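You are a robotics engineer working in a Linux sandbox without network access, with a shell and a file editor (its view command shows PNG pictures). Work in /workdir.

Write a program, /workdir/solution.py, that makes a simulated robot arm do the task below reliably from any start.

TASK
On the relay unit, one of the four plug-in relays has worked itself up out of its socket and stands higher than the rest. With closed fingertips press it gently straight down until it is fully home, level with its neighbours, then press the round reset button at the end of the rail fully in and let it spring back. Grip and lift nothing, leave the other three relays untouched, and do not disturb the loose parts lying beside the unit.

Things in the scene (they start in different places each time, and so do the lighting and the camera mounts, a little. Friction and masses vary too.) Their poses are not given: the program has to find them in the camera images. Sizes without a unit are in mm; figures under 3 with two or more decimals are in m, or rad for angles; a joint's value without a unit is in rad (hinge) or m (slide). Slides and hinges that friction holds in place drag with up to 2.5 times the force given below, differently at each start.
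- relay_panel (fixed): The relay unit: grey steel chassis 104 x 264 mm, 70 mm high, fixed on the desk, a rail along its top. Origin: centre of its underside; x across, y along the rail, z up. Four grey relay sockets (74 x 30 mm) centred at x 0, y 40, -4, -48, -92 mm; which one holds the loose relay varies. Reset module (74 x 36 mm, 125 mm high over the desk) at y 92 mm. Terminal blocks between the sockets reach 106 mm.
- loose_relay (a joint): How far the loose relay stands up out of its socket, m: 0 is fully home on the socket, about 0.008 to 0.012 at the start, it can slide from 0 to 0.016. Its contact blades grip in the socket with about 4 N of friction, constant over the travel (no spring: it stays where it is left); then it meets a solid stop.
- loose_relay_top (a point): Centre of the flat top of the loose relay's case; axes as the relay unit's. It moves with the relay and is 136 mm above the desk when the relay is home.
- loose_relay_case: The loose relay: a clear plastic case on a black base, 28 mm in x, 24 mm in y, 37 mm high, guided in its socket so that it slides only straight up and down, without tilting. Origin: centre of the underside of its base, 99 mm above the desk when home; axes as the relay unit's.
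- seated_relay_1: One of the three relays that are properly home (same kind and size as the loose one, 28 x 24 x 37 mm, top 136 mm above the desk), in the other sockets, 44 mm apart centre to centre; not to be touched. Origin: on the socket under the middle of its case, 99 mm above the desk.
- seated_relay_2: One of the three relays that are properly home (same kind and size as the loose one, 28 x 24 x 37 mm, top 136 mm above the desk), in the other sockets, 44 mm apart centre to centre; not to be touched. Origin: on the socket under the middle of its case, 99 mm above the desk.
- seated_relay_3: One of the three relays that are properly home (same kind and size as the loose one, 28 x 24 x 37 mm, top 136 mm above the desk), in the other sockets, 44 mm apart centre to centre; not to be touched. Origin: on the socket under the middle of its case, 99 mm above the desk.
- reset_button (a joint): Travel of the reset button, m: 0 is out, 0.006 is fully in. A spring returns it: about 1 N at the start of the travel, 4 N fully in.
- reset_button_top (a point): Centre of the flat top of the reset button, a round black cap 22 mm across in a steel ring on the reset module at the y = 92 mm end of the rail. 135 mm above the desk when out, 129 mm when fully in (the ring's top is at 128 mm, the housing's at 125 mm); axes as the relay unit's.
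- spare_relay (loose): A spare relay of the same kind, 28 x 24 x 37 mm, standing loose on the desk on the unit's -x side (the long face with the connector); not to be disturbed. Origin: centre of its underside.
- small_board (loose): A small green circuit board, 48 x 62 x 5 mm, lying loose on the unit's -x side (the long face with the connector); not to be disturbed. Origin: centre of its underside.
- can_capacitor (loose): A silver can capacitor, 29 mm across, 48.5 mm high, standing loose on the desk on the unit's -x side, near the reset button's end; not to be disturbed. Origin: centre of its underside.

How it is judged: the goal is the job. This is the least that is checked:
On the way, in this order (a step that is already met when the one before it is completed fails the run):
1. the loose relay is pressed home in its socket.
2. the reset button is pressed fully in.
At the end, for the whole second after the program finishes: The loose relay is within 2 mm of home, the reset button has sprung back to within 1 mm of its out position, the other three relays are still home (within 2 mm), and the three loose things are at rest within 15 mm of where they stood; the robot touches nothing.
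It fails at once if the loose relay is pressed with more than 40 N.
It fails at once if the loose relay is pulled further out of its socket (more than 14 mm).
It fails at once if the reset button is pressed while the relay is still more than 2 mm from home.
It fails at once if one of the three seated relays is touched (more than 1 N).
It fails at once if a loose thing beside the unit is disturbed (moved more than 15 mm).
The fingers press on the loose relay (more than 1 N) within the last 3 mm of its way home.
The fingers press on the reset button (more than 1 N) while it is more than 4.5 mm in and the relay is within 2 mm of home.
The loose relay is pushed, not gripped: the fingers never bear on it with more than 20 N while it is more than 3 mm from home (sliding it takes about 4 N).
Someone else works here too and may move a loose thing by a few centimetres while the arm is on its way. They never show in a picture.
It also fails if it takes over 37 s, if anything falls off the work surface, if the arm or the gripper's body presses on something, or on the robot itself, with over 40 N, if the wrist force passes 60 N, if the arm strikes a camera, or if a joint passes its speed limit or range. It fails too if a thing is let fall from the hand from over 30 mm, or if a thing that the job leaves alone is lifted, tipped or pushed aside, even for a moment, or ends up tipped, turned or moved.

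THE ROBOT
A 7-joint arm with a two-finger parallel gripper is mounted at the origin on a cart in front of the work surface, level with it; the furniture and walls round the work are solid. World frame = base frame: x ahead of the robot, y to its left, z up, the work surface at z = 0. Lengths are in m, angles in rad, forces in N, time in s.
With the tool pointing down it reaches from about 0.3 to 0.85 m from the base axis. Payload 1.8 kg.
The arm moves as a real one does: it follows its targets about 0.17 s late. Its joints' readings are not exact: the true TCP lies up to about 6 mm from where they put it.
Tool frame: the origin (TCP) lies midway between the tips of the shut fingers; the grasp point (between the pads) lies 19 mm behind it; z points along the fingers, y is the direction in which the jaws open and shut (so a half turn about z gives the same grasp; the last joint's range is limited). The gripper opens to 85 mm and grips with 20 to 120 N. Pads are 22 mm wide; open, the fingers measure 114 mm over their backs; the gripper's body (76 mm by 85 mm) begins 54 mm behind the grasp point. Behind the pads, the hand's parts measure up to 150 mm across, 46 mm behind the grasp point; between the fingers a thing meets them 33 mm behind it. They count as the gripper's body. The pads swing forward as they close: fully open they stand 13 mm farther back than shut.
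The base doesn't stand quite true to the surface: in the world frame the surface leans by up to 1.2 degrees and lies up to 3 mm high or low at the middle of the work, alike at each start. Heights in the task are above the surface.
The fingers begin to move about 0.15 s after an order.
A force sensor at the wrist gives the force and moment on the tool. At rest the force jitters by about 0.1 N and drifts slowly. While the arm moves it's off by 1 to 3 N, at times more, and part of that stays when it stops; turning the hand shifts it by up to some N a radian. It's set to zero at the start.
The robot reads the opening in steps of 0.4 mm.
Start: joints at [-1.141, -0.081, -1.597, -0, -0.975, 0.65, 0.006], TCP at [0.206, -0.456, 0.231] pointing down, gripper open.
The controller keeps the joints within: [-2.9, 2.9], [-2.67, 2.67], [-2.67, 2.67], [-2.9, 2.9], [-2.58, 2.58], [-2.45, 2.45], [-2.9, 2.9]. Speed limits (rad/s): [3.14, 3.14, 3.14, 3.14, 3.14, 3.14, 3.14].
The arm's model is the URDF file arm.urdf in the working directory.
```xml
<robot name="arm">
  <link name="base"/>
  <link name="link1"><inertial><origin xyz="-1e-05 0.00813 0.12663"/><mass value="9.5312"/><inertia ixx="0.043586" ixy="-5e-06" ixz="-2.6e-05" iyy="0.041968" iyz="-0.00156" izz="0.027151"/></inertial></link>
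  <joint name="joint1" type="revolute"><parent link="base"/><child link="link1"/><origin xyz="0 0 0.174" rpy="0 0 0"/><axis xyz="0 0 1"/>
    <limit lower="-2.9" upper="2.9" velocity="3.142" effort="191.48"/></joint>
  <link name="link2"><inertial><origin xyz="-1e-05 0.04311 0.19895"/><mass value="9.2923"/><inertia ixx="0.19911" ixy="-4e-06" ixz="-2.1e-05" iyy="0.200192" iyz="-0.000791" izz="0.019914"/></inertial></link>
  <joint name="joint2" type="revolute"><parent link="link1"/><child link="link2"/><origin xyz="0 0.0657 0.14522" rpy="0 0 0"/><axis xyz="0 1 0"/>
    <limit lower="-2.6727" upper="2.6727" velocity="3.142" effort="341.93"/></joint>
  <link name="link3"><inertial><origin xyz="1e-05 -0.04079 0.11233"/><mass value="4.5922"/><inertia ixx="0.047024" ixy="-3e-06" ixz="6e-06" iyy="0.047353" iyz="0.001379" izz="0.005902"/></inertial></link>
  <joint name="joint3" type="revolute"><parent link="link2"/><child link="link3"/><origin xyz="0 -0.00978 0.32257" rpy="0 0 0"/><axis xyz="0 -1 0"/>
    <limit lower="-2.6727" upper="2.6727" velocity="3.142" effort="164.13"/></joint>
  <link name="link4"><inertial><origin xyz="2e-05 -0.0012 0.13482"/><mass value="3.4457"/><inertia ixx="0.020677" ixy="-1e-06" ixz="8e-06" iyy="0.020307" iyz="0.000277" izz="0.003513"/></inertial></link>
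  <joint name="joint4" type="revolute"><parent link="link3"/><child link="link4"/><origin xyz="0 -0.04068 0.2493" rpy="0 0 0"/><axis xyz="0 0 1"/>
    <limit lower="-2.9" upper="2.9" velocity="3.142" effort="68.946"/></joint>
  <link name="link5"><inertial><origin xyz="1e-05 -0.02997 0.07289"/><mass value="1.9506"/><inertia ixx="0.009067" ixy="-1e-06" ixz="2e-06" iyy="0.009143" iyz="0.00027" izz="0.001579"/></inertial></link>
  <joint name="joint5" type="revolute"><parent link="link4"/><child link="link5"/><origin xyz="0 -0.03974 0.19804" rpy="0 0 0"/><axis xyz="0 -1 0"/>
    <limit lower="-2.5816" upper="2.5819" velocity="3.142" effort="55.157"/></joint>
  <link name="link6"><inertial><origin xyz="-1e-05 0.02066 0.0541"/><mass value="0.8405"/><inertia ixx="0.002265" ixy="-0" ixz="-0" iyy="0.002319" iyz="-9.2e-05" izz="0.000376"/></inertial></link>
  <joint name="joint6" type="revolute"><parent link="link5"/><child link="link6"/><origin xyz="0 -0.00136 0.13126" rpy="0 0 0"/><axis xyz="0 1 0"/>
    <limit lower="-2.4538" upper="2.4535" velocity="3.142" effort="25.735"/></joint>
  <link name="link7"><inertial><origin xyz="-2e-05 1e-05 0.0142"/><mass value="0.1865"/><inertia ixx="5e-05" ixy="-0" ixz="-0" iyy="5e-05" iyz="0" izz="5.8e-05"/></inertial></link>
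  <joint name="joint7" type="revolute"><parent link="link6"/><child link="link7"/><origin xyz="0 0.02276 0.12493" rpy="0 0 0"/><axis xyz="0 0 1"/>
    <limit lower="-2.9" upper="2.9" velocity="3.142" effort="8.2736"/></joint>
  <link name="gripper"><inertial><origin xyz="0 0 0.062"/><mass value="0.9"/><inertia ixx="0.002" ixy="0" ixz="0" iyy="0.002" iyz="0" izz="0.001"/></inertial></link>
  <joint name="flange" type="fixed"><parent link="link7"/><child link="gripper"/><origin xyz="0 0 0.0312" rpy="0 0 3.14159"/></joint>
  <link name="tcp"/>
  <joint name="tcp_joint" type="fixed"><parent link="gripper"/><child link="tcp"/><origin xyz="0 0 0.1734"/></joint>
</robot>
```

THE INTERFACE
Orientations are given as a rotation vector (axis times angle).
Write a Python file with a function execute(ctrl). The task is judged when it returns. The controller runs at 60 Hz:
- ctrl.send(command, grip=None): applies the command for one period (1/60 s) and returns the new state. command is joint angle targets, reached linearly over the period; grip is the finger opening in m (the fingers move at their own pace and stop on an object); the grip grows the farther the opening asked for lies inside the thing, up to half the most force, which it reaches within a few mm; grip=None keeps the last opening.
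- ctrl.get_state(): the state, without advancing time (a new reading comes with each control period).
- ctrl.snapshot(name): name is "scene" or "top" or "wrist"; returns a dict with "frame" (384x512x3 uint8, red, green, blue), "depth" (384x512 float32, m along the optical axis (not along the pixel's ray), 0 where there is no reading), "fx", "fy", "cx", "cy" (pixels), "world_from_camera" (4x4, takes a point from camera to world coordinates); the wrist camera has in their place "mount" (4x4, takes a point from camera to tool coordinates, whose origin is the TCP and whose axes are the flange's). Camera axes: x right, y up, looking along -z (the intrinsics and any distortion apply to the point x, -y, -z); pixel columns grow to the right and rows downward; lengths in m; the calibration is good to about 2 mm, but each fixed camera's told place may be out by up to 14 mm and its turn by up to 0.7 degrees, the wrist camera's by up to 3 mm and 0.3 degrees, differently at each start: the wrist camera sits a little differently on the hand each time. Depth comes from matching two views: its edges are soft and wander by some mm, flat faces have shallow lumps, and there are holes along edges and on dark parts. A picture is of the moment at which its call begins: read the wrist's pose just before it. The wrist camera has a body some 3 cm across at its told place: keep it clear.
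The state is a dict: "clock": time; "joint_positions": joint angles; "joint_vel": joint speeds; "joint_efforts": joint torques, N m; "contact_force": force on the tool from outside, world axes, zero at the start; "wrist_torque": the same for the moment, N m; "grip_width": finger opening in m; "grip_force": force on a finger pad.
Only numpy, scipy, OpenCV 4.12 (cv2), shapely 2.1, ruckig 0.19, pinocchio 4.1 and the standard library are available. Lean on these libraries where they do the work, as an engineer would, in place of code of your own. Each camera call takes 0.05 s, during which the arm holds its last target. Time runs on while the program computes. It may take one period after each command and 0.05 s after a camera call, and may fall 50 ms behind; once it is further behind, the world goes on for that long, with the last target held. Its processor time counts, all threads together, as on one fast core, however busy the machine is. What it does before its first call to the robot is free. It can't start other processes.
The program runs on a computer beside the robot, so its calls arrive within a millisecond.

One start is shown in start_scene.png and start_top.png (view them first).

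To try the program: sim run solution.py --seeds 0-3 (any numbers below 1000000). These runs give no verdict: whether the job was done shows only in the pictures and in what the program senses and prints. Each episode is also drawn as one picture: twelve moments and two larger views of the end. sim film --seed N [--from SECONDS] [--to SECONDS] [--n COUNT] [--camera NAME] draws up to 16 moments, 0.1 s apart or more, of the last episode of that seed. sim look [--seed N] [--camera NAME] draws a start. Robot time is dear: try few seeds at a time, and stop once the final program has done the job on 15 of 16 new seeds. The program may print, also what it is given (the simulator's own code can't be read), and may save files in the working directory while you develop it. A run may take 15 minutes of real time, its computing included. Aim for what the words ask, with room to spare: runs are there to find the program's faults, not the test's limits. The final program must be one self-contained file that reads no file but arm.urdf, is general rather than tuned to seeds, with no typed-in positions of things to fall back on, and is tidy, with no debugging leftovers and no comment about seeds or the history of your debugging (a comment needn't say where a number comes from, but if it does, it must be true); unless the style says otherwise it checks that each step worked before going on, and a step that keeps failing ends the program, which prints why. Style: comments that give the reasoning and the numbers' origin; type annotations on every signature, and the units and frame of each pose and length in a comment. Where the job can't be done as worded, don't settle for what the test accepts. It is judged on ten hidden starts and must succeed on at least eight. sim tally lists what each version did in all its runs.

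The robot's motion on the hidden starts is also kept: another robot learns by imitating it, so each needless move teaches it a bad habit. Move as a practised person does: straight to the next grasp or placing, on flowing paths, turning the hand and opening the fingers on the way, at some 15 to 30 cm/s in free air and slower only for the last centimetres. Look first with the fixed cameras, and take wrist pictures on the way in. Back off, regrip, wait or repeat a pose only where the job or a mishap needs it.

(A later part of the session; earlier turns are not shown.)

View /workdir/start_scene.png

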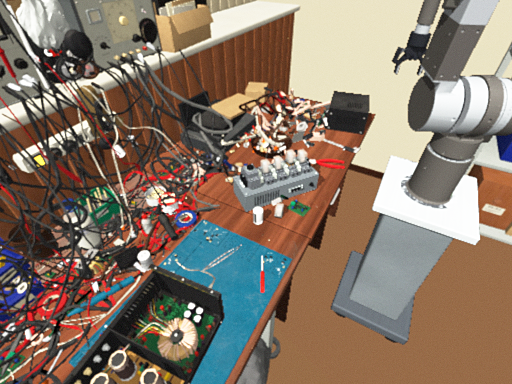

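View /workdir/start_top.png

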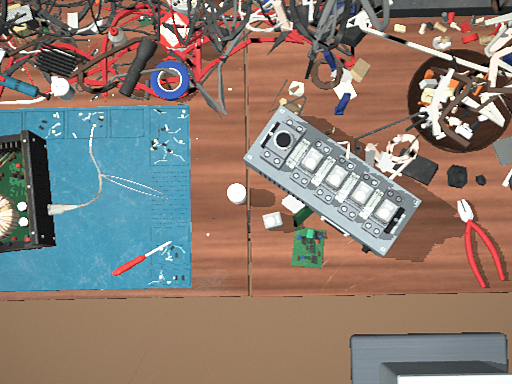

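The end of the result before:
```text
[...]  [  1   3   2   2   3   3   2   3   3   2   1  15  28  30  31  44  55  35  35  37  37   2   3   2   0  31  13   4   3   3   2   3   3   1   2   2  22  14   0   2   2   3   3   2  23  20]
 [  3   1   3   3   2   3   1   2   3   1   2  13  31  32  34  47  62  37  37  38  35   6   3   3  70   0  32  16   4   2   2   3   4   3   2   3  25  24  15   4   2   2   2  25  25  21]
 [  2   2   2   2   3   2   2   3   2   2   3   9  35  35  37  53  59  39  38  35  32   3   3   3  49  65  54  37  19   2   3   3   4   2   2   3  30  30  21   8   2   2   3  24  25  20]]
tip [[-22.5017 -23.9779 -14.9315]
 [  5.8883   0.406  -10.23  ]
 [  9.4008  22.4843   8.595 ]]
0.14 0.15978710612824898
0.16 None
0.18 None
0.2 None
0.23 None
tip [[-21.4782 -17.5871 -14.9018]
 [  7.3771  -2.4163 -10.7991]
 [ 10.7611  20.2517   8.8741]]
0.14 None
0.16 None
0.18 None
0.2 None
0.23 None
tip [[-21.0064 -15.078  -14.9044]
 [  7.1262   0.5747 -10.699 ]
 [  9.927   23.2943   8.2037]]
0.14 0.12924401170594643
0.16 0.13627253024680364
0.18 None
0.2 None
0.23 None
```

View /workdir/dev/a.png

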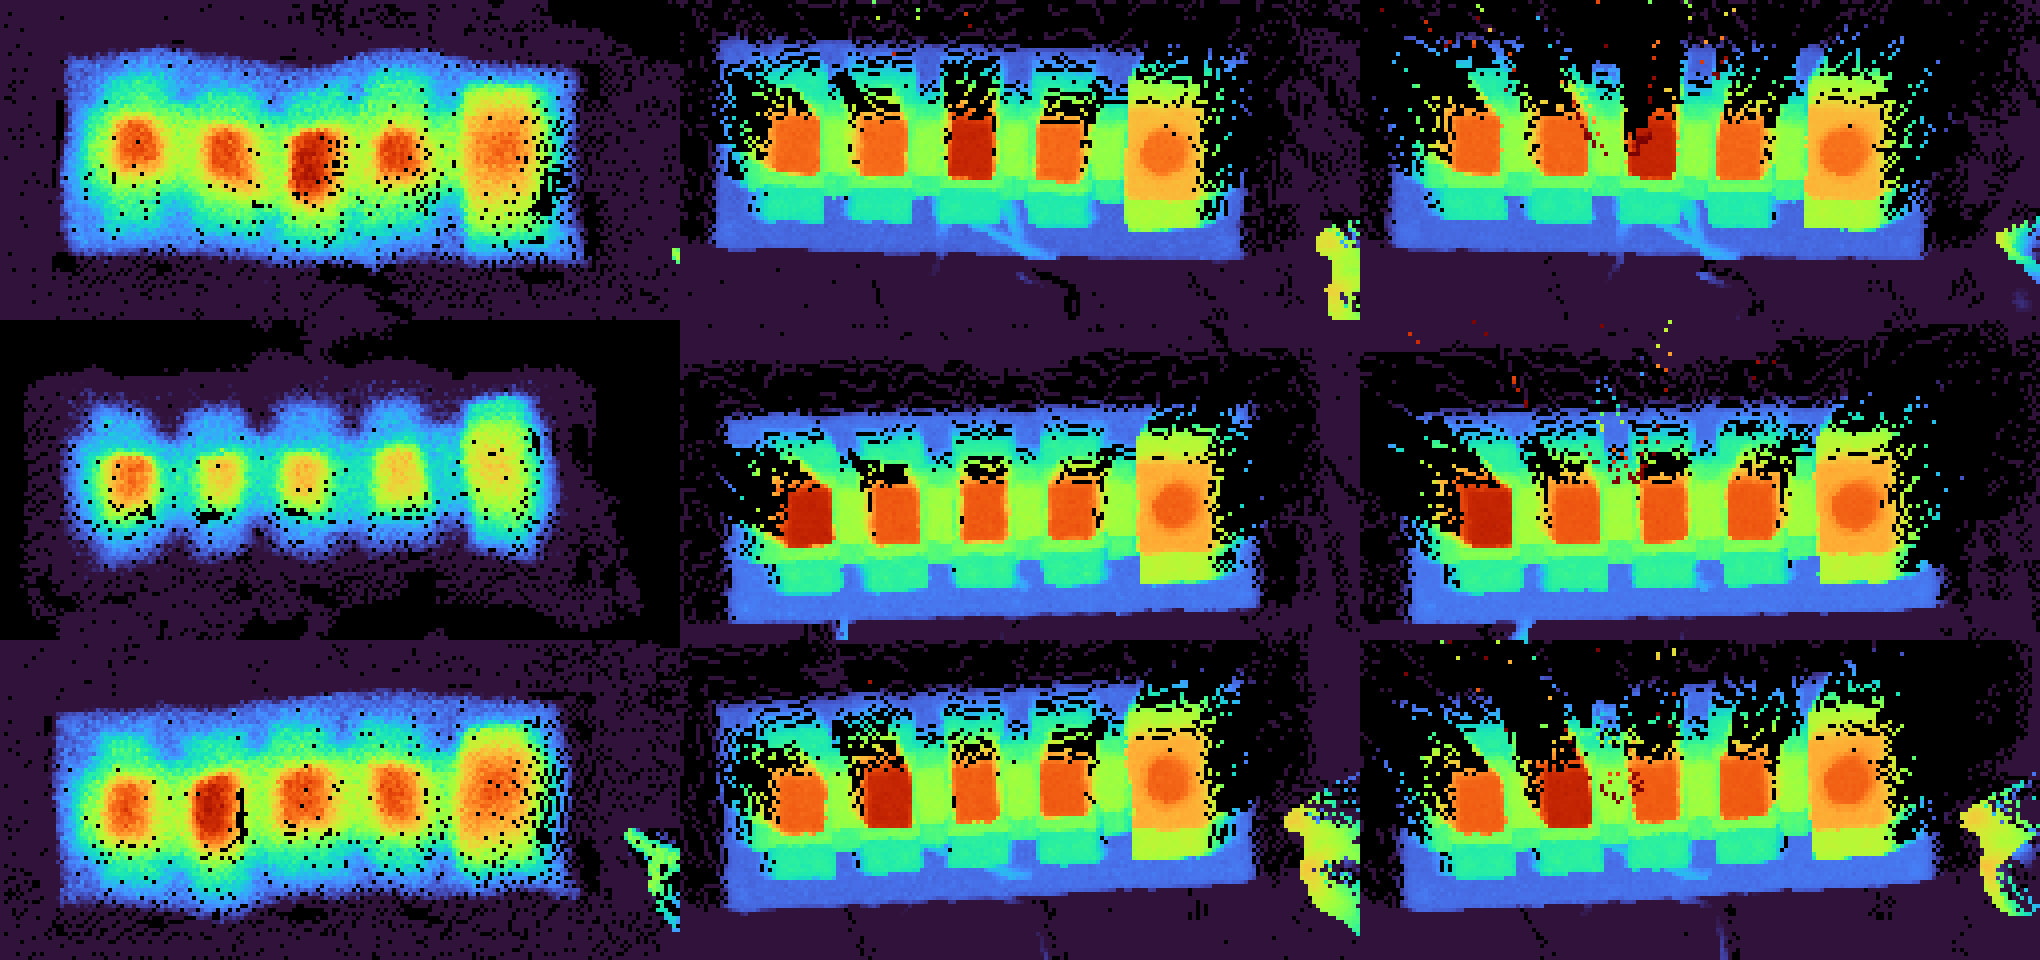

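```bash
cd /workdir; cat > solution.py <<'E'
"""Press the raised plug-in relay home, then press the reset button.

The top camera finds the relay unit and the hand sets off for the highest relay,
shutting its fingers on the way. A wrist picture taken as the hand curves down
gives the final aim: that camera rides on the hand, so the arm's own position
error (up to 6 mm) cancels. Both presses end on force, not on position. Wrist
pictures taken on the way to the button and after it check the two presses.

Units are m, rad, N and s throughout. Frames:
  world: the robot's base; x ahead, y left, z up.
  unit:  the relay unit; centre of its underside, x across, y along the rail, z up.
  tool:  origin between the shut fingertips, z along the fingers.
"""
from __future__ import annotations

from collections import deque
from dataclasses import dataclass
from typing import Any

import cv2
import numpy as np
import pinocchio as pin
from ruckig import InputParameter, Ruckig, Trajectory
from scipy import ndimage
from scipy.interpolate import BPoly

PERIOD = 1 / 60  # s, the controller's period
UP = np.array([0.0, 0.0, 1.0])  # world
ATTEMPTS = 3  # tries at a step before the program gives up

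# The unit's dimensions, from the task description (m, unit frame).
RELAY_Y = np.array([0.040, -0.004, -0.048, -0.092])
RELAY_SIZE = (0.028, 0.024)  # x, y
RELAY_TOP = 0.136
BUTTON_Y = 0.092
BUTTON_DIAMETER = 0.022
BUTTON_TOP = 0.135
BUTTON_TRAVEL = 0.006
HOUSING_TOP = 0.125

# The unit seen from above, as blocks: (centre y, size x, size y, top z), m, unit
# frame. Numbers that the task doesn't give were read off wrist depth pictures.
UNIT_BLOCKS = (
    (0.0, 0.104, 0.264, 0.070),  # chassis
    *((y, 0.074, 0.030, 0.093) for y in RELAY_Y),  # sockets
    (-0.016, 0.040, 0.182, 0.104),  # terminal blocks and the sockets' middles
    (BUTTON_Y, 0.074, 0.036, 0.109),  # the reset module's shoulders
    (BUTTON_Y, 0.042, 0.036, HOUSING_TOP),
    (BUTTON_Y, 0.020, 0.020, BUTTON_TOP),
    *((y, *RELAY_SIZE, RELAY_TOP) for y in RELAY_Y),
)
UNIT_RADIUS = 0.152  # m, the chassis' half diagonal and 10 mm of desk

# Perception.
MIN_MATCH = 0.75  # least correlation between a height map and the unit's shape
MIN_RAISE = 0.004  # m, half the least that the loose relay stands out at the start
LEVEL_TOLERANCE = 0.0015  # m, inside the 2 mm that count as home

# Motion. Heights are of the fingertips over the face they are heading for (m).
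CRUISE_SPEED = 0.28  # m/s
PICTURE_SPEED = 0.10  # m/s; slow, as the target stands still during a camera call
ACCELERATION = 0.7  # m/s^2
JERK = 5.0  # m/s^3
LOOK_HEIGHT = 0.070  # from here the camera sees the relay past the fingertips
HOP_HEIGHT = 0.040  # clears the other relays, and half of each top stays in view
CREEP_HEIGHT = 0.008  # twice the height error of the wrist camera (about 4 mm)
SETTLE_TIME = 0.25  # s, a little more than the arm's lag of 0.17 s

# Pressing.
PRESS_SPEED = 0.015  # m/s
TOUCH_FORCE = 1.5  # N, above the sensor's jitter and drift in a slow descent
RELAY_FORCE = 14.0  # N; friction is at most 2.5 x 4 N, and 20 N is the limit
BUTTON_FORCE = 8.0  # N, twice the spring's force when fully in
EASE_BAND = 8.0  # N; the press slows down over this range of force
DWELL_TIME = 0.15  # s that the force must last to count as the stop
OVERTRAVEL = 0.008  # m that the target may sink below the expected stop
PRESS_TIMEOUT = 5.0  # s
BUMP_FORCE = 15.0  # N; in free air the sensor is off by only a few N


class StepFailed(Exception):
    """A step didn't work; the message says why."""


# ---------------------------------------------------------------- perception

@dataclass
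class Cloud:
    """The points of one picture."""
    xyz: np.ndarray  # (n, 3) m, world
    grey: np.ndarray  # (n,) brightness, 0 to 255


@dataclass
class UnitPose:
    """Where the relay unit stands on the desk."""
    xy: np.ndarray  # m, world
    yaw: float  # rad, from world x to unit x

    def point(self, y: float, z: float) -> np.ndarray:
        """World point (m) on the rail at unit y (m) and world height z (m)."""
        return np.append(self.xy + turn(self.yaw) @ [0.0, y], z)

    def around(self, cloud: Cloud, y: float) -> np.ndarray:
        """The cloud's (n, 2) offsets from the rail point at unit y; m, unit axes."""
        return (cloud.xyz[:, :2] - self.point(y, 0.0)[:2]) @ turn(self.yaw)


@dataclass
class Survey:
    """What one picture shows of the unit."""
    pose: UnitPose
    relay_z: np.ndarray  # (4,) m, world: the relays' tops, NaN where unseen

    def relay_top(self, slot: int) -> np.ndarray:
        """Centre of a relay's top; m, world."""
        return self.pose.point(RELAY_Y[slot], self.relay_z[slot])

    def home_z(self, loose: int, y: float) -> float:
        """World height (m) at unit y (m) of the line through the seated relays' tops.

        It is a sloping line because the desk leans by up to 1.2 degrees.
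        """
        seated = np.isfinite(self.relay_z) & (np.arange(len(RELAY_Y)) != loose)
        if seated.sum() < 2:
            raise StepFailed("too few seated relays are in view")
        return float(np.polyval(np.polyfit(RELAY_Y[seated], self.relay_z[seated], 1), y))

    def raised(self, loose: int) -> float:
        """How far (m) the loose relay stands above the others."""
        if np.isnan(self.relay_z[loose]):
            raise StepFailed("the loose relay is not in view")
        return float(self.relay_z[loose] - self.home_z(loose, RELAY_Y[loose]))

    def button_top(self, loose: int) -> np.ndarray:
        """Centre of the button's top when it is out; m, world."""
        return self.pose.point(BUTTON_Y, self.home_z(loose, BUTTON_Y) + BUTTON_TOP - RELAY_TOP)

    def highest(self) -> int:
        """Slot of the highest relay; the lean makes at most 3 mm, the raise 8 or more."""
        return int(np.argmax(np.nan_to_num(self.relay_z, nan=-np.inf)))


def turn(angle: float) -> np.ndarray:
    """2x2 rotation by an angle (rad)."""
    cos, sin = np.cos(angle), np.sin(angle)
    return np.array([[cos, -sin], [sin, cos]])


def make_cloud(shot: dict[str, Any], world_from_camera: np.ndarray, ceiling: float) -> Cloud:
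    """A picture's points between the desk and a ceiling (m, world z)."""
    rows, cols = np.nonzero(shot["depth"])
    rays = np.column_stack([(cols - shot["cx"]) / shot["fx"],
                            (shot["cy"] - rows) / shot["fy"], -np.ones(len(rows))])
    xyz = (rays * shot["depth"][rows, cols, None]) @ world_from_camera[:3, :3].T
    xyz += world_from_camera[:3, 3]
    grey = cv2.cvtColor(shot["frame"], cv2.COLOR_RGB2GRAY)[rows, cols]
    # The cameras' errors can put the desk some 30 mm too low; the floor is far lower.
    keep = (xyz[:, 2] > -0.05) & (xyz[:, 2] < ceiling)
    if not keep.any():
        raise StepFailed("the picture has no depth readings on the desk")
    return Cloud(xyz[keep], grey[keep])


def height_map(cloud: Cloud, corner: np.ndarray, cells: int, cell: float) -> np.ndarray:
    """Mean world z (m) on a square grid that starts at corner (m, world xy)."""
    index = np.floor((cloud.xyz[:, :2] - corner) / cell).astype(int)
    inside = ((index >= 0) & (index < cells)).all(axis=1)
    flat = index[inside] @ [cells, 1]
    count = np.bincount(flat, minlength=cells**2).reshape(cells, cells)
    total = np.bincount(flat, cloud.xyz[inside, 2], cells**2).reshape(cells, cells)
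    # Holes and hidden places take the height of the nearest cell that was seen.
    nearest = ndimage.distance_transform_edt(count == 0, return_distances=False,
                                             return_indices=True)
    return (total / np.maximum(count, 1))[tuple(nearest)].astype(np.float32)


def unit_template(cell: float) -> np.ndarray:
    """Height map (m) of the unit at yaw 0, blurred as the depth pictures' edges are."""
    half = round(UNIT_RADIUS / cell)
    x, y = np.mgrid[-half:half + 1, -half:half + 1] * cell
    heights = np.zeros(x.shape, np.float32)
    for centre_y, size_x, size_y, top in UNIT_BLOCKS:
        heights[(abs(x) < size_x / 2) & (abs(y - centre_y) < size_y / 2)] = top
    return cv2.GaussianBlur(heights, (0, 0), 1.0)


def match_unit(cloud: Cloud, centre: np.ndarray, reach: float, yaws: np.ndarray,
               cell: float) -> UnitPose:
    """The pose that fits the unit's shape best, among the yaws (rad) and within reach (m)
    of centre (m, world xy), to one grid cell (m)."""
    template = unit_template(cell)
    half, shifts = len(template) // 2, round(reach / cell)
    heights = height_map(cloud, centre - (half + shifts + 0.5) * cell,
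                         2 * (half + shifts) + 1, cell)
    matches = []
    for yaw in yaws:
        rotation = cv2.getRotationMatrix2D((half, half), np.degrees(yaw), 1.0)
        turned = cv2.warpAffine(template, rotation, template.shape)
        _, score, _, (col, row) = cv2.minMaxLoc(
            cv2.matchTemplate(heights, turned, cv2.TM_CCOEFF_NORMED))
        matches.append((score, row, col, yaw))
    score, row, col, yaw = max(matches)
    if score < MIN_MATCH:
        raise StepFailed(f"nothing in the picture has the unit's shape (match {score:.2f})")
    return UnitPose(centre + (np.array([row, col]) - shifts) * cell, float(yaw))


def crop_to_rail(cloud: Cloud, pose: UnitPose) -> Cloud:
    """The points over the rail, with a margin for the pose's error."""
    keep = (abs(pose.around(cloud, 0.0)) < [0.030, 0.125]).all(axis=1)
    return Cloud(cloud.xyz[keep], cloud.grey[keep])


def median_or_nan(values: np.ndarray) -> float:
    """Median of the readings on a face, or NaN if too little of it was seen."""
    return float(np.median(values)) if len(values) >= 20 else np.nan


def middle_of(cloud: Cloud, pose: UnitPose, y: float) -> np.ndarray:
    """Mask of the points within 7 mm of the rail point at unit y (m): clear of the soft
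    edges of a relay's or the button's top."""
    return np.linalg.norm(pose.around(cloud, y), axis=1) < 0.007


def measure_relays(cloud: Cloud, pose: UnitPose) -> Survey:
    """Read the heights of the four relays' tops."""
    return Survey(pose, np.array([median_or_nan(cloud.xyz[middle_of(cloud, pose, y), 2])
                                  for y in RELAY_Y]))


def refine_pose(cloud: Cloud, pose: UnitPose) -> UnitPose:
    """Fit the pose to the centres of those tops (relays, button) that are wholly in view."""
    faces = [(y, RELAY_SIZE) for y in RELAY_Y] + [(BUTTON_Y, (BUTTON_DIAMETER,) * 2)]
    rail_y, centres = [], []  # m: unit y, and world xy
    for y, size in faces:
        offsets = pose.around(cloud, y)
        top_z = median_or_nan(cloud.xyz[middle_of(cloud, pose, y), 2])
        # A 20 mm half width takes in the whole face but not the next relay, 32 mm away.
        face = offsets[(abs(offsets) < 0.020).all(axis=1) & (abs(cloud.xyz[:, 2] - top_z) < 0.003)]
        if len(face) == 0:
            continue
        low, high = np.percentile(face, [2, 98], axis=0)
        # A face that is partly hidden would give a wrong centre; its size tells.
        if (abs(high - low - 0.95 * np.array(size)) < 0.004).all():
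            rail_y.append(y)
            centres.append(pose.point(y, 0.0)[:2] + turn(pose.yaw) @ (low + high) / 2)
    if len(rail_y) < 2:
        raise StepFailed("too few of the relays' tops are wholly in view")
    along, origin = np.polyfit(rail_y, centres, 1)
    if abs(np.linalg.norm(along) - 1) > 0.08:
        raise StepFailed("the tops in view are not spaced as the relays are")
    return UnitPose(origin, float(np.arctan2(-along[0], along[1])))


def survey_from_above(ctrl: Any) -> Survey:
    """Find the unit with the top camera; good to some 25 mm, as that camera's place is."""
    shot = ctrl.snapshot("top")
    cloud = make_cloud(shot, shot["world_from_camera"], ceiling=0.20)
    low, high = cloud.xyz[:, :2].min(axis=0), cloud.xyz[:, :2].max(axis=0)
    pose = match_unit(cloud, (low + high) / 2, max(high - low) / 2 - UNIT_RADIUS / 2,
                      np.radians(np.arange(0, 180, 6)), cell=0.006)
    # The two ends are alike in shape, but the button is black and the relays are pale.
    ends = [median_or_nan(cloud.grey[middle_of(cloud, pose, y)]) for y in (BUTTON_Y, -BUTTON_Y)]
    yaw = pose.yaw + (np.pi if ends[1] < ends[0] else 0.0)
    pose = match_unit(cloud, pose.xy, 0.015, yaw + np.radians(np.arange(-6, 7, 1.5)), cell=0.003)
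    cloud = crop_to_rail(cloud, pose)
    button, relay = (median_or_nan(cloud.grey[middle_of(cloud, pose, y)])
                     for y in (BUTTON_Y, RELAY_Y[-1]))
    if not button < 0.7 * relay:
        raise StepFailed("no black button shows at the end of the rail")
    survey = measure_relays(cloud, pose)
    if np.isnan(survey.relay_z).all():
        raise StepFailed("the top camera reads no depth on the relays")
    return survey


# -------------------------------------------------------------------- motion

class Arm:
    """Moves the shut fingertips along smooth paths, pointing straight down."""

    def __init__(self, ctrl: Any) -> None:
        self.model = pin.buildModelFromUrdf("arm.urdf")
        self.data = self.model.createData()
        self.tcp = self.model.getFrameId("tcp")
        self.ctrl = ctrl
        self.state = ctrl.get_state()
        # The commanded motion, which the arm follows about 0.17 s late.
        self.joints = np.array(self.state["joint_positions"])  # rad
        start = self.tool_pose(self.joints)
        self.position = start[:3, 3]  # m, world
        self.velocity = np.zeros(3)  # m/s, world
        self.yaw = float(np.arctan2(start[1, 0], start[0, 0]))  # rad, world x to tool x

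    def tool_pose(self, joints: np.ndarray) -> np.ndarray:
        """World-from-tool transform (4x4, m) at the given joint angles (rad)."""
        pin.framesForwardKinematics(self.model, self.data, joints)
        return self.data.oMf[self.tcp].homogeneous.copy()

    def tip_z(self) -> float:
        """Height of the fingertips by the joints' readings; m, world."""
        return float(self.tool_pose(self.state["joint_positions"])[2, 3])

    def step(self, position: np.ndarray, yaw: float) -> None:
        """Command a fingertip position (m, world) and hand yaw (rad) for one period."""
        rotation = pin.rpy.rpyToMatrix(np.pi, 0.0, yaw)
        joints = self.joints
        for _ in range(2):  # Newton steps; two do, as the last target is a few mm away
            pose = self.tool_pose(joints)
            error = np.r_[position - pose[:3, 3], pin.log3(rotation @ pose[:3, :3].T)]
            jacobian = pin.computeFrameJacobian(self.model, self.data, joints, self.tcp,
                                                pin.LOCAL_WORLD_ALIGNED)
            joints = joints + np.linalg.lstsq(jacobian, error, rcond=None)[0]
        if ((abs(joints) > self.model.upperPositionLimit - 0.05).any()
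                or (abs(joints - self.joints) > 0.8 * self.model.velocityLimit * PERIOD).any()):
            raise StepFailed("the path would take a joint too near its range or speed limit")
        self.velocity = (position - self.position) / PERIOD
        self.joints, self.position, self.yaw = joints, position, yaw
        self.state = self.ctrl.send(joints, 0.0)

    def glide(self, points: list[np.ndarray], end_speed: float, yaw: float | None = None,
              guarded: bool = True) -> None:
        """Follow the Bezier curve from here through the control points (m, world), arriving
        at end_speed (m/s) and turned to yaw (rad). If guarded, a bump ends the move."""
        speed = float(np.linalg.norm(self.velocity))
        # A first control point 0.2 s ahead lets the curve leave along the present motion.
        controls = np.array([self.position, self.position + 0.2 * self.velocity, *points])
        curve = BPoly(controls[:, None, :], [0.0, 1.0])
        knots = np.linspace(0.0, 1.0, 400)
        arc = np.r_[0.0, np.cumsum(np.linalg.norm(np.diff(curve(knots), axis=0), axis=1))]

        limits, profile = InputParameter(1), Trajectory(1)
        limits.current_velocity, limits.target_velocity = [speed], [end_speed]
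        limits.target_position = [arc[-1]]
        limits.max_velocity, limits.max_acceleration = [CRUISE_SPEED], [ACCELERATION]
        limits.max_jerk = [JERK]
        Ruckig(1).calculate(limits, profile)

        start_yaw = self.yaw
        yaw_change = 0.0 if yaw is None else yaw - start_yaw
        for time in np.linspace(0.0, profile.duration, round(profile.duration / PERIOD) + 1)[1:]:
            travelled = profile.at_time(time)[0][0]
            share = travelled / arc[-1]
            self.step(curve(np.interp(travelled, arc, knots)),
                      start_yaw + yaw_change * share**2 * (3 - 2 * share))
            if guarded and np.linalg.norm(self.state["contact_force"]) > BUMP_FORCE:
                raise StepFailed("the hand bumped into something")

    def rise(self, height: float) -> None:
        """Go straight up to a world height (m) and let the arm catch up."""
        self.glide([np.append(self.position[:2], height)], 0.0, guarded=False)
        for _ in range(round(SETTLE_TIME / PERIOD)):
            self.step(self.position, self.yaw)

    def look(self) -> Cloud:
        """Take a wrist picture; what is level with the fingertips or higher is left out."""
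        tool = self.tool_pose(self.ctrl.get_state()["joint_positions"])
        shot = self.ctrl.snapshot("wrist")
        return make_cloud(shot, tool @ shot["mount"], ceiling=tool[2, 3] - 0.010)

    def press(self, top: np.ndarray, travel: float, force: float) -> float:
        """Come down on a face centred at top (m, world) that gives way by travel (m), and
        push until it resists with force (N). Returns how far it gave way (m)."""
        start = top + CREEP_HEIGHT * UP
        drop = self.position[2] - start[2]
        self.glide([start + 0.6 * drop * UP, start + 0.3 * drop * UP, start], PRESS_SPEED)

        readings: deque[float] = deque(maxlen=12)  # N, upward force while still in the air
        readings.append(self.state["contact_force"][2])
        touch_z, held = None, 0.0
        for _ in range(round(PRESS_TIMEOUT / PERIOD)):
            reading, tip_z = self.state["contact_force"][2], self.tip_z()
            load = reading - np.median(readings)
            # The sensor's offset changes with motion, so it is taken just before contact.
            if tip_z > top[2] + CREEP_HEIGHT / 2:
                readings.append(reading)
            if load < TOUCH_FORCE:
                touch_z = tip_z
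            held = held + PERIOD if load > force else 0.0
            if held >= DWELL_TIME:
                break
            if self.position[2] < top[2] - travel - OVERTRAVEL:
                break
            # Aiming a little above the force wanted makes the press reach it briskly.
            speed = PRESS_SPEED * np.clip((force + 1.0 - load) / EASE_BAND, -1.0, 1.0)
            self.step(self.position - speed * PERIOD * UP, self.yaw)
        self.velocity = np.zeros(3)
        return touch_z - self.tip_z() if held >= DWELL_TIME else 0.0
E
cat >> solution.py <<'E'


# ------------------------------------------------------------------- the job

def hand_yaw(arm: Arm, pose: UnitPose) -> float:
    """Hand yaw (rad, world) that puts the wrist camera beside the rail, seeing all of it.

    Of the two such yaws this is the one nearer the present yaw, if the last joint can do it.
    """
    yaw = arm.yaw + (pose.yaw - arm.yaw + np.pi / 2) % np.pi - np.pi / 2
    # With the tool pointing down, the last joint's angle is about bearing minus yaw.
    last_joint = np.arctan2(pose.xy[1], pose.xy[0]) - yaw
    return float(yaw + np.pi * np.sign(last_joint) if abs(last_joint) > 2.6 else yaw)


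def find_unit(ctrl: Any) -> Survey:
    """Survey the unit from above, taking another picture if one won't do."""
    for _ in range(ATTEMPTS):
        try:
            return survey_from_above(ctrl)
        except StepFailed as error:
            reason = error
    raise StepFailed(f"the relay unit was not found: {reason}")


def approach(arm: Arm, rough: Survey) -> tuple[Survey, int]:
    """Sweep over to the unit and survey it closely; also returns the loose relay's slot."""
    viewpoint = rough.relay_top(rough.highest()) + LOOK_HEIGHT * UP
    # The curve stays about as high as its ends, some 80 mm over the things on the desk,
    # and bends down over the relay.
    bend = viewpoint + 0.04 * UP
    arm.glide([arm.position + 0.6 * (bend - arm.position), bend + 0.15 * (arm.position - bend),
               bend, viewpoint], PICTURE_SPEED, hand_yaw(arm, rough.pose))
    for attempt in range(ATTEMPTS):
        if attempt > 0:  # higher up, the fingers hide less and more of the rail is in view
            arm.rise(viewpoint[2] + 0.03 * attempt)
        try:
            cloud = arm.look()
            pose = match_unit(cloud, rough.pose.xy, 0.045,
                              rough.pose.yaw + np.radians([-4, -2, 0, 2, 4]), cell=0.003)
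            cloud = crop_to_rail(cloud, pose)
            survey = measure_relays(cloud, refine_pose(cloud, pose))
            loose = survey.highest()
            if survey.raised(loose) < MIN_RAISE:
                raise StepFailed("none of the relays in view stands out")
            return survey, loose
        except StepFailed as error:
            reason = error
    raise StepFailed(f"the loose relay was not found: {reason}")


def check_relay(arm: Arm, survey: Survey, loose: int) -> tuple[Survey, float]:
    """Survey the rail again; also returns how far (m) the loose relay still stands out."""
    for attempt in range(ATTEMPTS):
        if attempt > 0:
            arm.rise(arm.position[2] + 0.03)
        try:
            cloud = crop_to_rail(arm.look(), survey.pose)
            fresh = measure_relays(cloud, refine_pose(cloud, survey.pose))
            return fresh, fresh.raised(loose)
        except StepFailed as error:
            reason = error
    raise StepFailed(f"the pressed relay could not be checked: {reason}")


def seat_relay(arm: Arm, survey: Survey, loose: int) -> Survey:
    """Press the loose relay home. Ends half way through the hop to the button, where a
    picture must show the relay level before the button may be touched."""
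    raised = survey.raised(loose)
    for attempt in range(ATTEMPTS):
        # A repeat pushes 1.5 N harder each time, which still keeps under 20 N.
        moved = arm.press(survey.relay_top(loose), raised, RELAY_FORCE + 1.5 * attempt)
        lifted = np.append(arm.position[:2], survey.home_z(loose, RELAY_Y[loose]) + HOP_HEIGHT)
        apex = (lifted + survey.button_top(loose) + HOP_HEIGHT * UP) / 2
        arm.glide([(arm.position + lifted) / 2, lifted, apex], PICTURE_SPEED, guarded=False)
        survey, raised = check_relay(arm, survey, loose)
        print(f"relay {loose + 1} pressed {moved * 1e3:.1f} mm, "
              f"now {raised * 1e3:+.1f} mm from level")
        if raised < LEVEL_TOLERANCE:
            return survey
    raise StepFailed("the relay does not go home, so the button was left alone")


def button_depth(arm: Arm, pose: UnitPose) -> float:
    """How far in (m) the button stands, by its height over its housing; NaN if unseen."""
    cloud = crop_to_rail(arm.look(), pose)
    offsets = pose.around(cloud, BUTTON_Y)
    # The housing's top shows outside the steel ring, in the corners of its 42 x 36 mm.
    housing = (abs(offsets) < [0.019, 0.016]).all(axis=1) & (np.hypot(*offsets.T) > 0.016)
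    height = (median_or_nan(cloud.xyz[middle_of(cloud, pose, BUTTON_Y), 2])
              - median_or_nan(cloud.xyz[housing, 2]))
    return BUTTON_TOP - HOUSING_TOP - height


def press_reset(arm: Arm, survey: Survey, loose: int) -> None:
    """Press the button to its stop, lift clear and see that it springs back."""
    top = survey.button_top(loose)
    for _ in range(ATTEMPTS):
        moved = arm.press(top, BUTTON_TRAVEL, BUTTON_FORCE)
        arm.rise(top[2] + HOP_HEIGHT + 0.010)
        depth = button_depth(arm, survey.pose)
        print(f"button pressed {moved * 1e3:.1f} mm, now {depth * 1e3:+.1f} mm in")
        # The first millimetre or so passes before the spring's force counts as a touch.
        if moved > BUTTON_TRAVEL - 0.002 and not depth > 0.002:
            return
    raise StepFailed("the button does not go fully in and spring back")


def execute(ctrl: Any) -> None:
    """Do the job, or stop and print why it can't be done."""
    arm = Arm(ctrl)
    try:
        survey, loose = approach(arm, find_unit(ctrl))
        survey = seat_relay(arm, survey, loose)
        press_reset(arm, survey, loose)
    except StepFailed as error:
        print(f"stopped: {error}")
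    else:
        print("done: the relay is home and the reset button has been pressed")
E
cat > dev/off.py <<'E'
import sys,glob,pickle,time;sys.path.insert(0,'.')
import solution as S,numpy as np,cv2
cv2.setNumThreads(1)
np.set_printoptions(precision=4,suppress=True,linewidth=200)
class C:
    def __init__(s,d):s.d=d
    def snapshot(s,n):return s.d[n]
for f in sorted(glob.glob('dev/g_*.pkl')+glob.glob('dev/p_*.pkl')):
    d=pickle.load(open(f,'rb'));t=time.process_time();r=S.survey_from_above(C(d));print(f,r,r.highest(),time.process_time()-t)
    for w in d.get('pics',[]):
        t=time.process_time()
        c=S.make_cloud(w,w['T']@w['mount'],w['T'][2,3]-.01)
        p=S.match_unit(c,r.pose.xy,.045,r.pose.yaw+np.radians([-4,-2,0,2,4]),.003);c=S.crop_to_rail(c,p)
        s=S.measure_relays(c,S.refine_pose(c,p));print('   ',p,s,s.raised(s.highest()),time.process_time()-t)
E
OMP_NUM_THREADS=1 OPENBLAS_NUM_THREADS=1 python3 dev/off.py
```

```text
dev/g_298791.pkl Survey(pose=UnitPose(xy=array([0.5119, 0.3285]), yaw=5.026548245743669), relay_z=array([0.1332, 0.1236, 0.1238, 0.1271])) 0 0.09673097200000003
dev/g_311353.pkl Survey(pose=UnitPose(xy=array([0.4764, 0.2787]), yaw=5.000368306963754), relay_z=array([0.1395, 0.1489, 0.1397, 0.1375])) 1 0.08267885500000005
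dev/g_317945.pkl Survey(pose=UnitPose(xy=array([0.4658, 0.2638]), yaw=5.602506898901797), relay_z=array([0.1198, 0.1242, 0.1204, 0.1341])) 3 0.09872674700000006
dev/g_321753.pkl Survey(pose=UnitPose(xy=array([0.4952, 0.306 ]), yaw=4.974188368183839), relay_z=array([0.1242, 0.1328, 0.1192, 0.1193])) 1 0.11088455099999994
dev/g_325650.pkl Survey(pose=UnitPose(xy=array([0.4532, 0.2583]), yaw=5.3930673886624785), relay_z=array([0.1386, 0.1424, 0.1473, 0.1391])) 2 0.07541371500000005
dev/g_328098.pkl Survey(pose=UnitPose(xy=array([0.4949, 0.2743]), yaw=4.9218284906240095), relay_z=array([0.1393, 0.1393, 0.1478, 0.1369])) 2 0.0728402829999999
dev/p_311353.pkl Survey(pose=UnitPose(xy=array([0.4761, 0.2812]), yaw=5.000368306963754), relay_z=array([0.1403, 0.1478, 0.1399, 0.139 ])) 1 0.09243444099999998
    UnitPose(xy=array([0.4611, 0.2842]), yaw=5.000368306963754) Survey(pose=UnitPose(xy=array([0.4631, 0.2811]), yaw=-1.275748144305636), relay_z=array([0.1376, 0.1494, 0.1378, 0.1381])) 0.011676786221936741 0.04386339699999997
    UnitPose(xy=array([0.4611, 0.2842]), yaw=5.000368306963754) Survey(pose=UnitPose(xy=array([0.4631, 0.2813]), yaw=-1.2745964373746888), relay_z=array([0.1376, 0.1492, 0.1378, 0.1379])) 0.011521898548096932 0.038714611000000065
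    UnitPose(xy=array([0.4611, 0.2842]), yaw=5.000368306963754) Survey(pose=UnitPose(xy=array([0.4633, 0.2813]), yaw=-1.2793677202696334), relay_z=array([0.1379, 0.1494, 0.1379, 0.1376])) 0.011611338557395767 0.050283954000000186
    UnitPose(xy=array([0.4641, 0.2902]), yaw=5.000368306963754) Survey(pose=UnitPose(xy=array([0.4632, 0.2821]), yaw=-1.280303742119015), relay_z=array([0.1377, 0.1495, 0.1379, 0.1379])) 0.011669344652799035 0.04258579799999995
dev/p_317945.pkl Survey(pose=UnitPose(xy=array([0.4658, 0.2619]), yaw=5.602506898901797), relay_z=array([0.1194, 0.1236, 0.1194, 0.1327])) 3 0.09136431099999998
    UnitPose(xy=array([0.4778, 0.2559]), yaw=5.602506898901797) Survey(pose=UnitPose(xy=array([0.4783, 0.2521]), yaw=-0.6646118376789059), relay_z=array([0.1395, 0.1397, 0.1396, 0.1497])) 0.009891371444068958 0.04932262200000004
    UnitPose(xy=array([0.4808, 0.2559]), yaw=5.602506898901797) Survey(pose=UnitPose(xy=array([0.4785, 0.252 ]), yaw=-0.665558802448299), relay_z=array([0.1395, 0.1398, 0.1397, 0.1496])) 0.00979639332277038 0.05365627399999995
    UnitPose(xy=array([0.4778, 0.2559]), yaw=5.602506898901797) Survey(pose=UnitPose(xy=array([0.4785, 0.2522]), yaw=-0.6634523107964037), relay_z=array([0.1396, 0.1397, 0.1397, 0.1496])) 0.009894770101653905 0.05087587200000021
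    UnitPose(xy=array([0.4778, 0.2559]), yaw=5.637413483941684) Survey(pose=UnitPose(xy=array([0.4786, 0.252 ]), yaw=-0.6691290601649342), relay_z=array([0.1395, 0.1395, 0.1396, 0.1497])) 0.009980230390988332 0.05776095199999998
dev/p_328098.pkl Survey(pose=UnitPose(xy=array([0.4944, 0.2724]), yaw=4.9218284906240095), relay_z=array([0.1393, 0.1382, 0.1481, 0.1373])) 2 0.09555107799999996
    UnitPose(xy=array([0.4884, 0.2814]), yaw=4.9218284906240095) Survey(pose=UnitPose(xy=array([0.4882, 0.2773]), yaw=-1.3316932816148124), relay_z=array([0.1391, 0.139 , 0.1493, 0.1383])) 0.010682991901852318 0.04811204800000013
    UnitPose(xy=array([0.4884, 0.2814]), yaw=4.956735075663896) Survey(pose=UnitPose(xy=array([0.4882, 0.2774]), yaw=-1.330149848426441), relay_z=array([0.1391, 0.139 , 0.1493, 0.1383])) 0.010718604690049482 0.04222083799999998
    UnitPose(xy=array([0.4884, 0.2814]), yaw=4.956735075663896) Survey(pose=UnitPose(xy=array([0.4878, 0.2773]), yaw=-1.3361910254294174), relay_z=array([0.1391, 0.1391, 0.1493, 0.1384])) 0.010548057461275323 0.054135936999999856
    UnitPose(xy=array([0.4884, 0.2814]), yaw=4.956735075663896) Survey(pose=UnitPose(xy=array([0.4876, 0.2774]), yaw=-1.3311730337987837), relay_z=array([0.1394, 0.1391, 0.1495, 0.1385])) 0.010679817296340516 0.05558335899999989
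```

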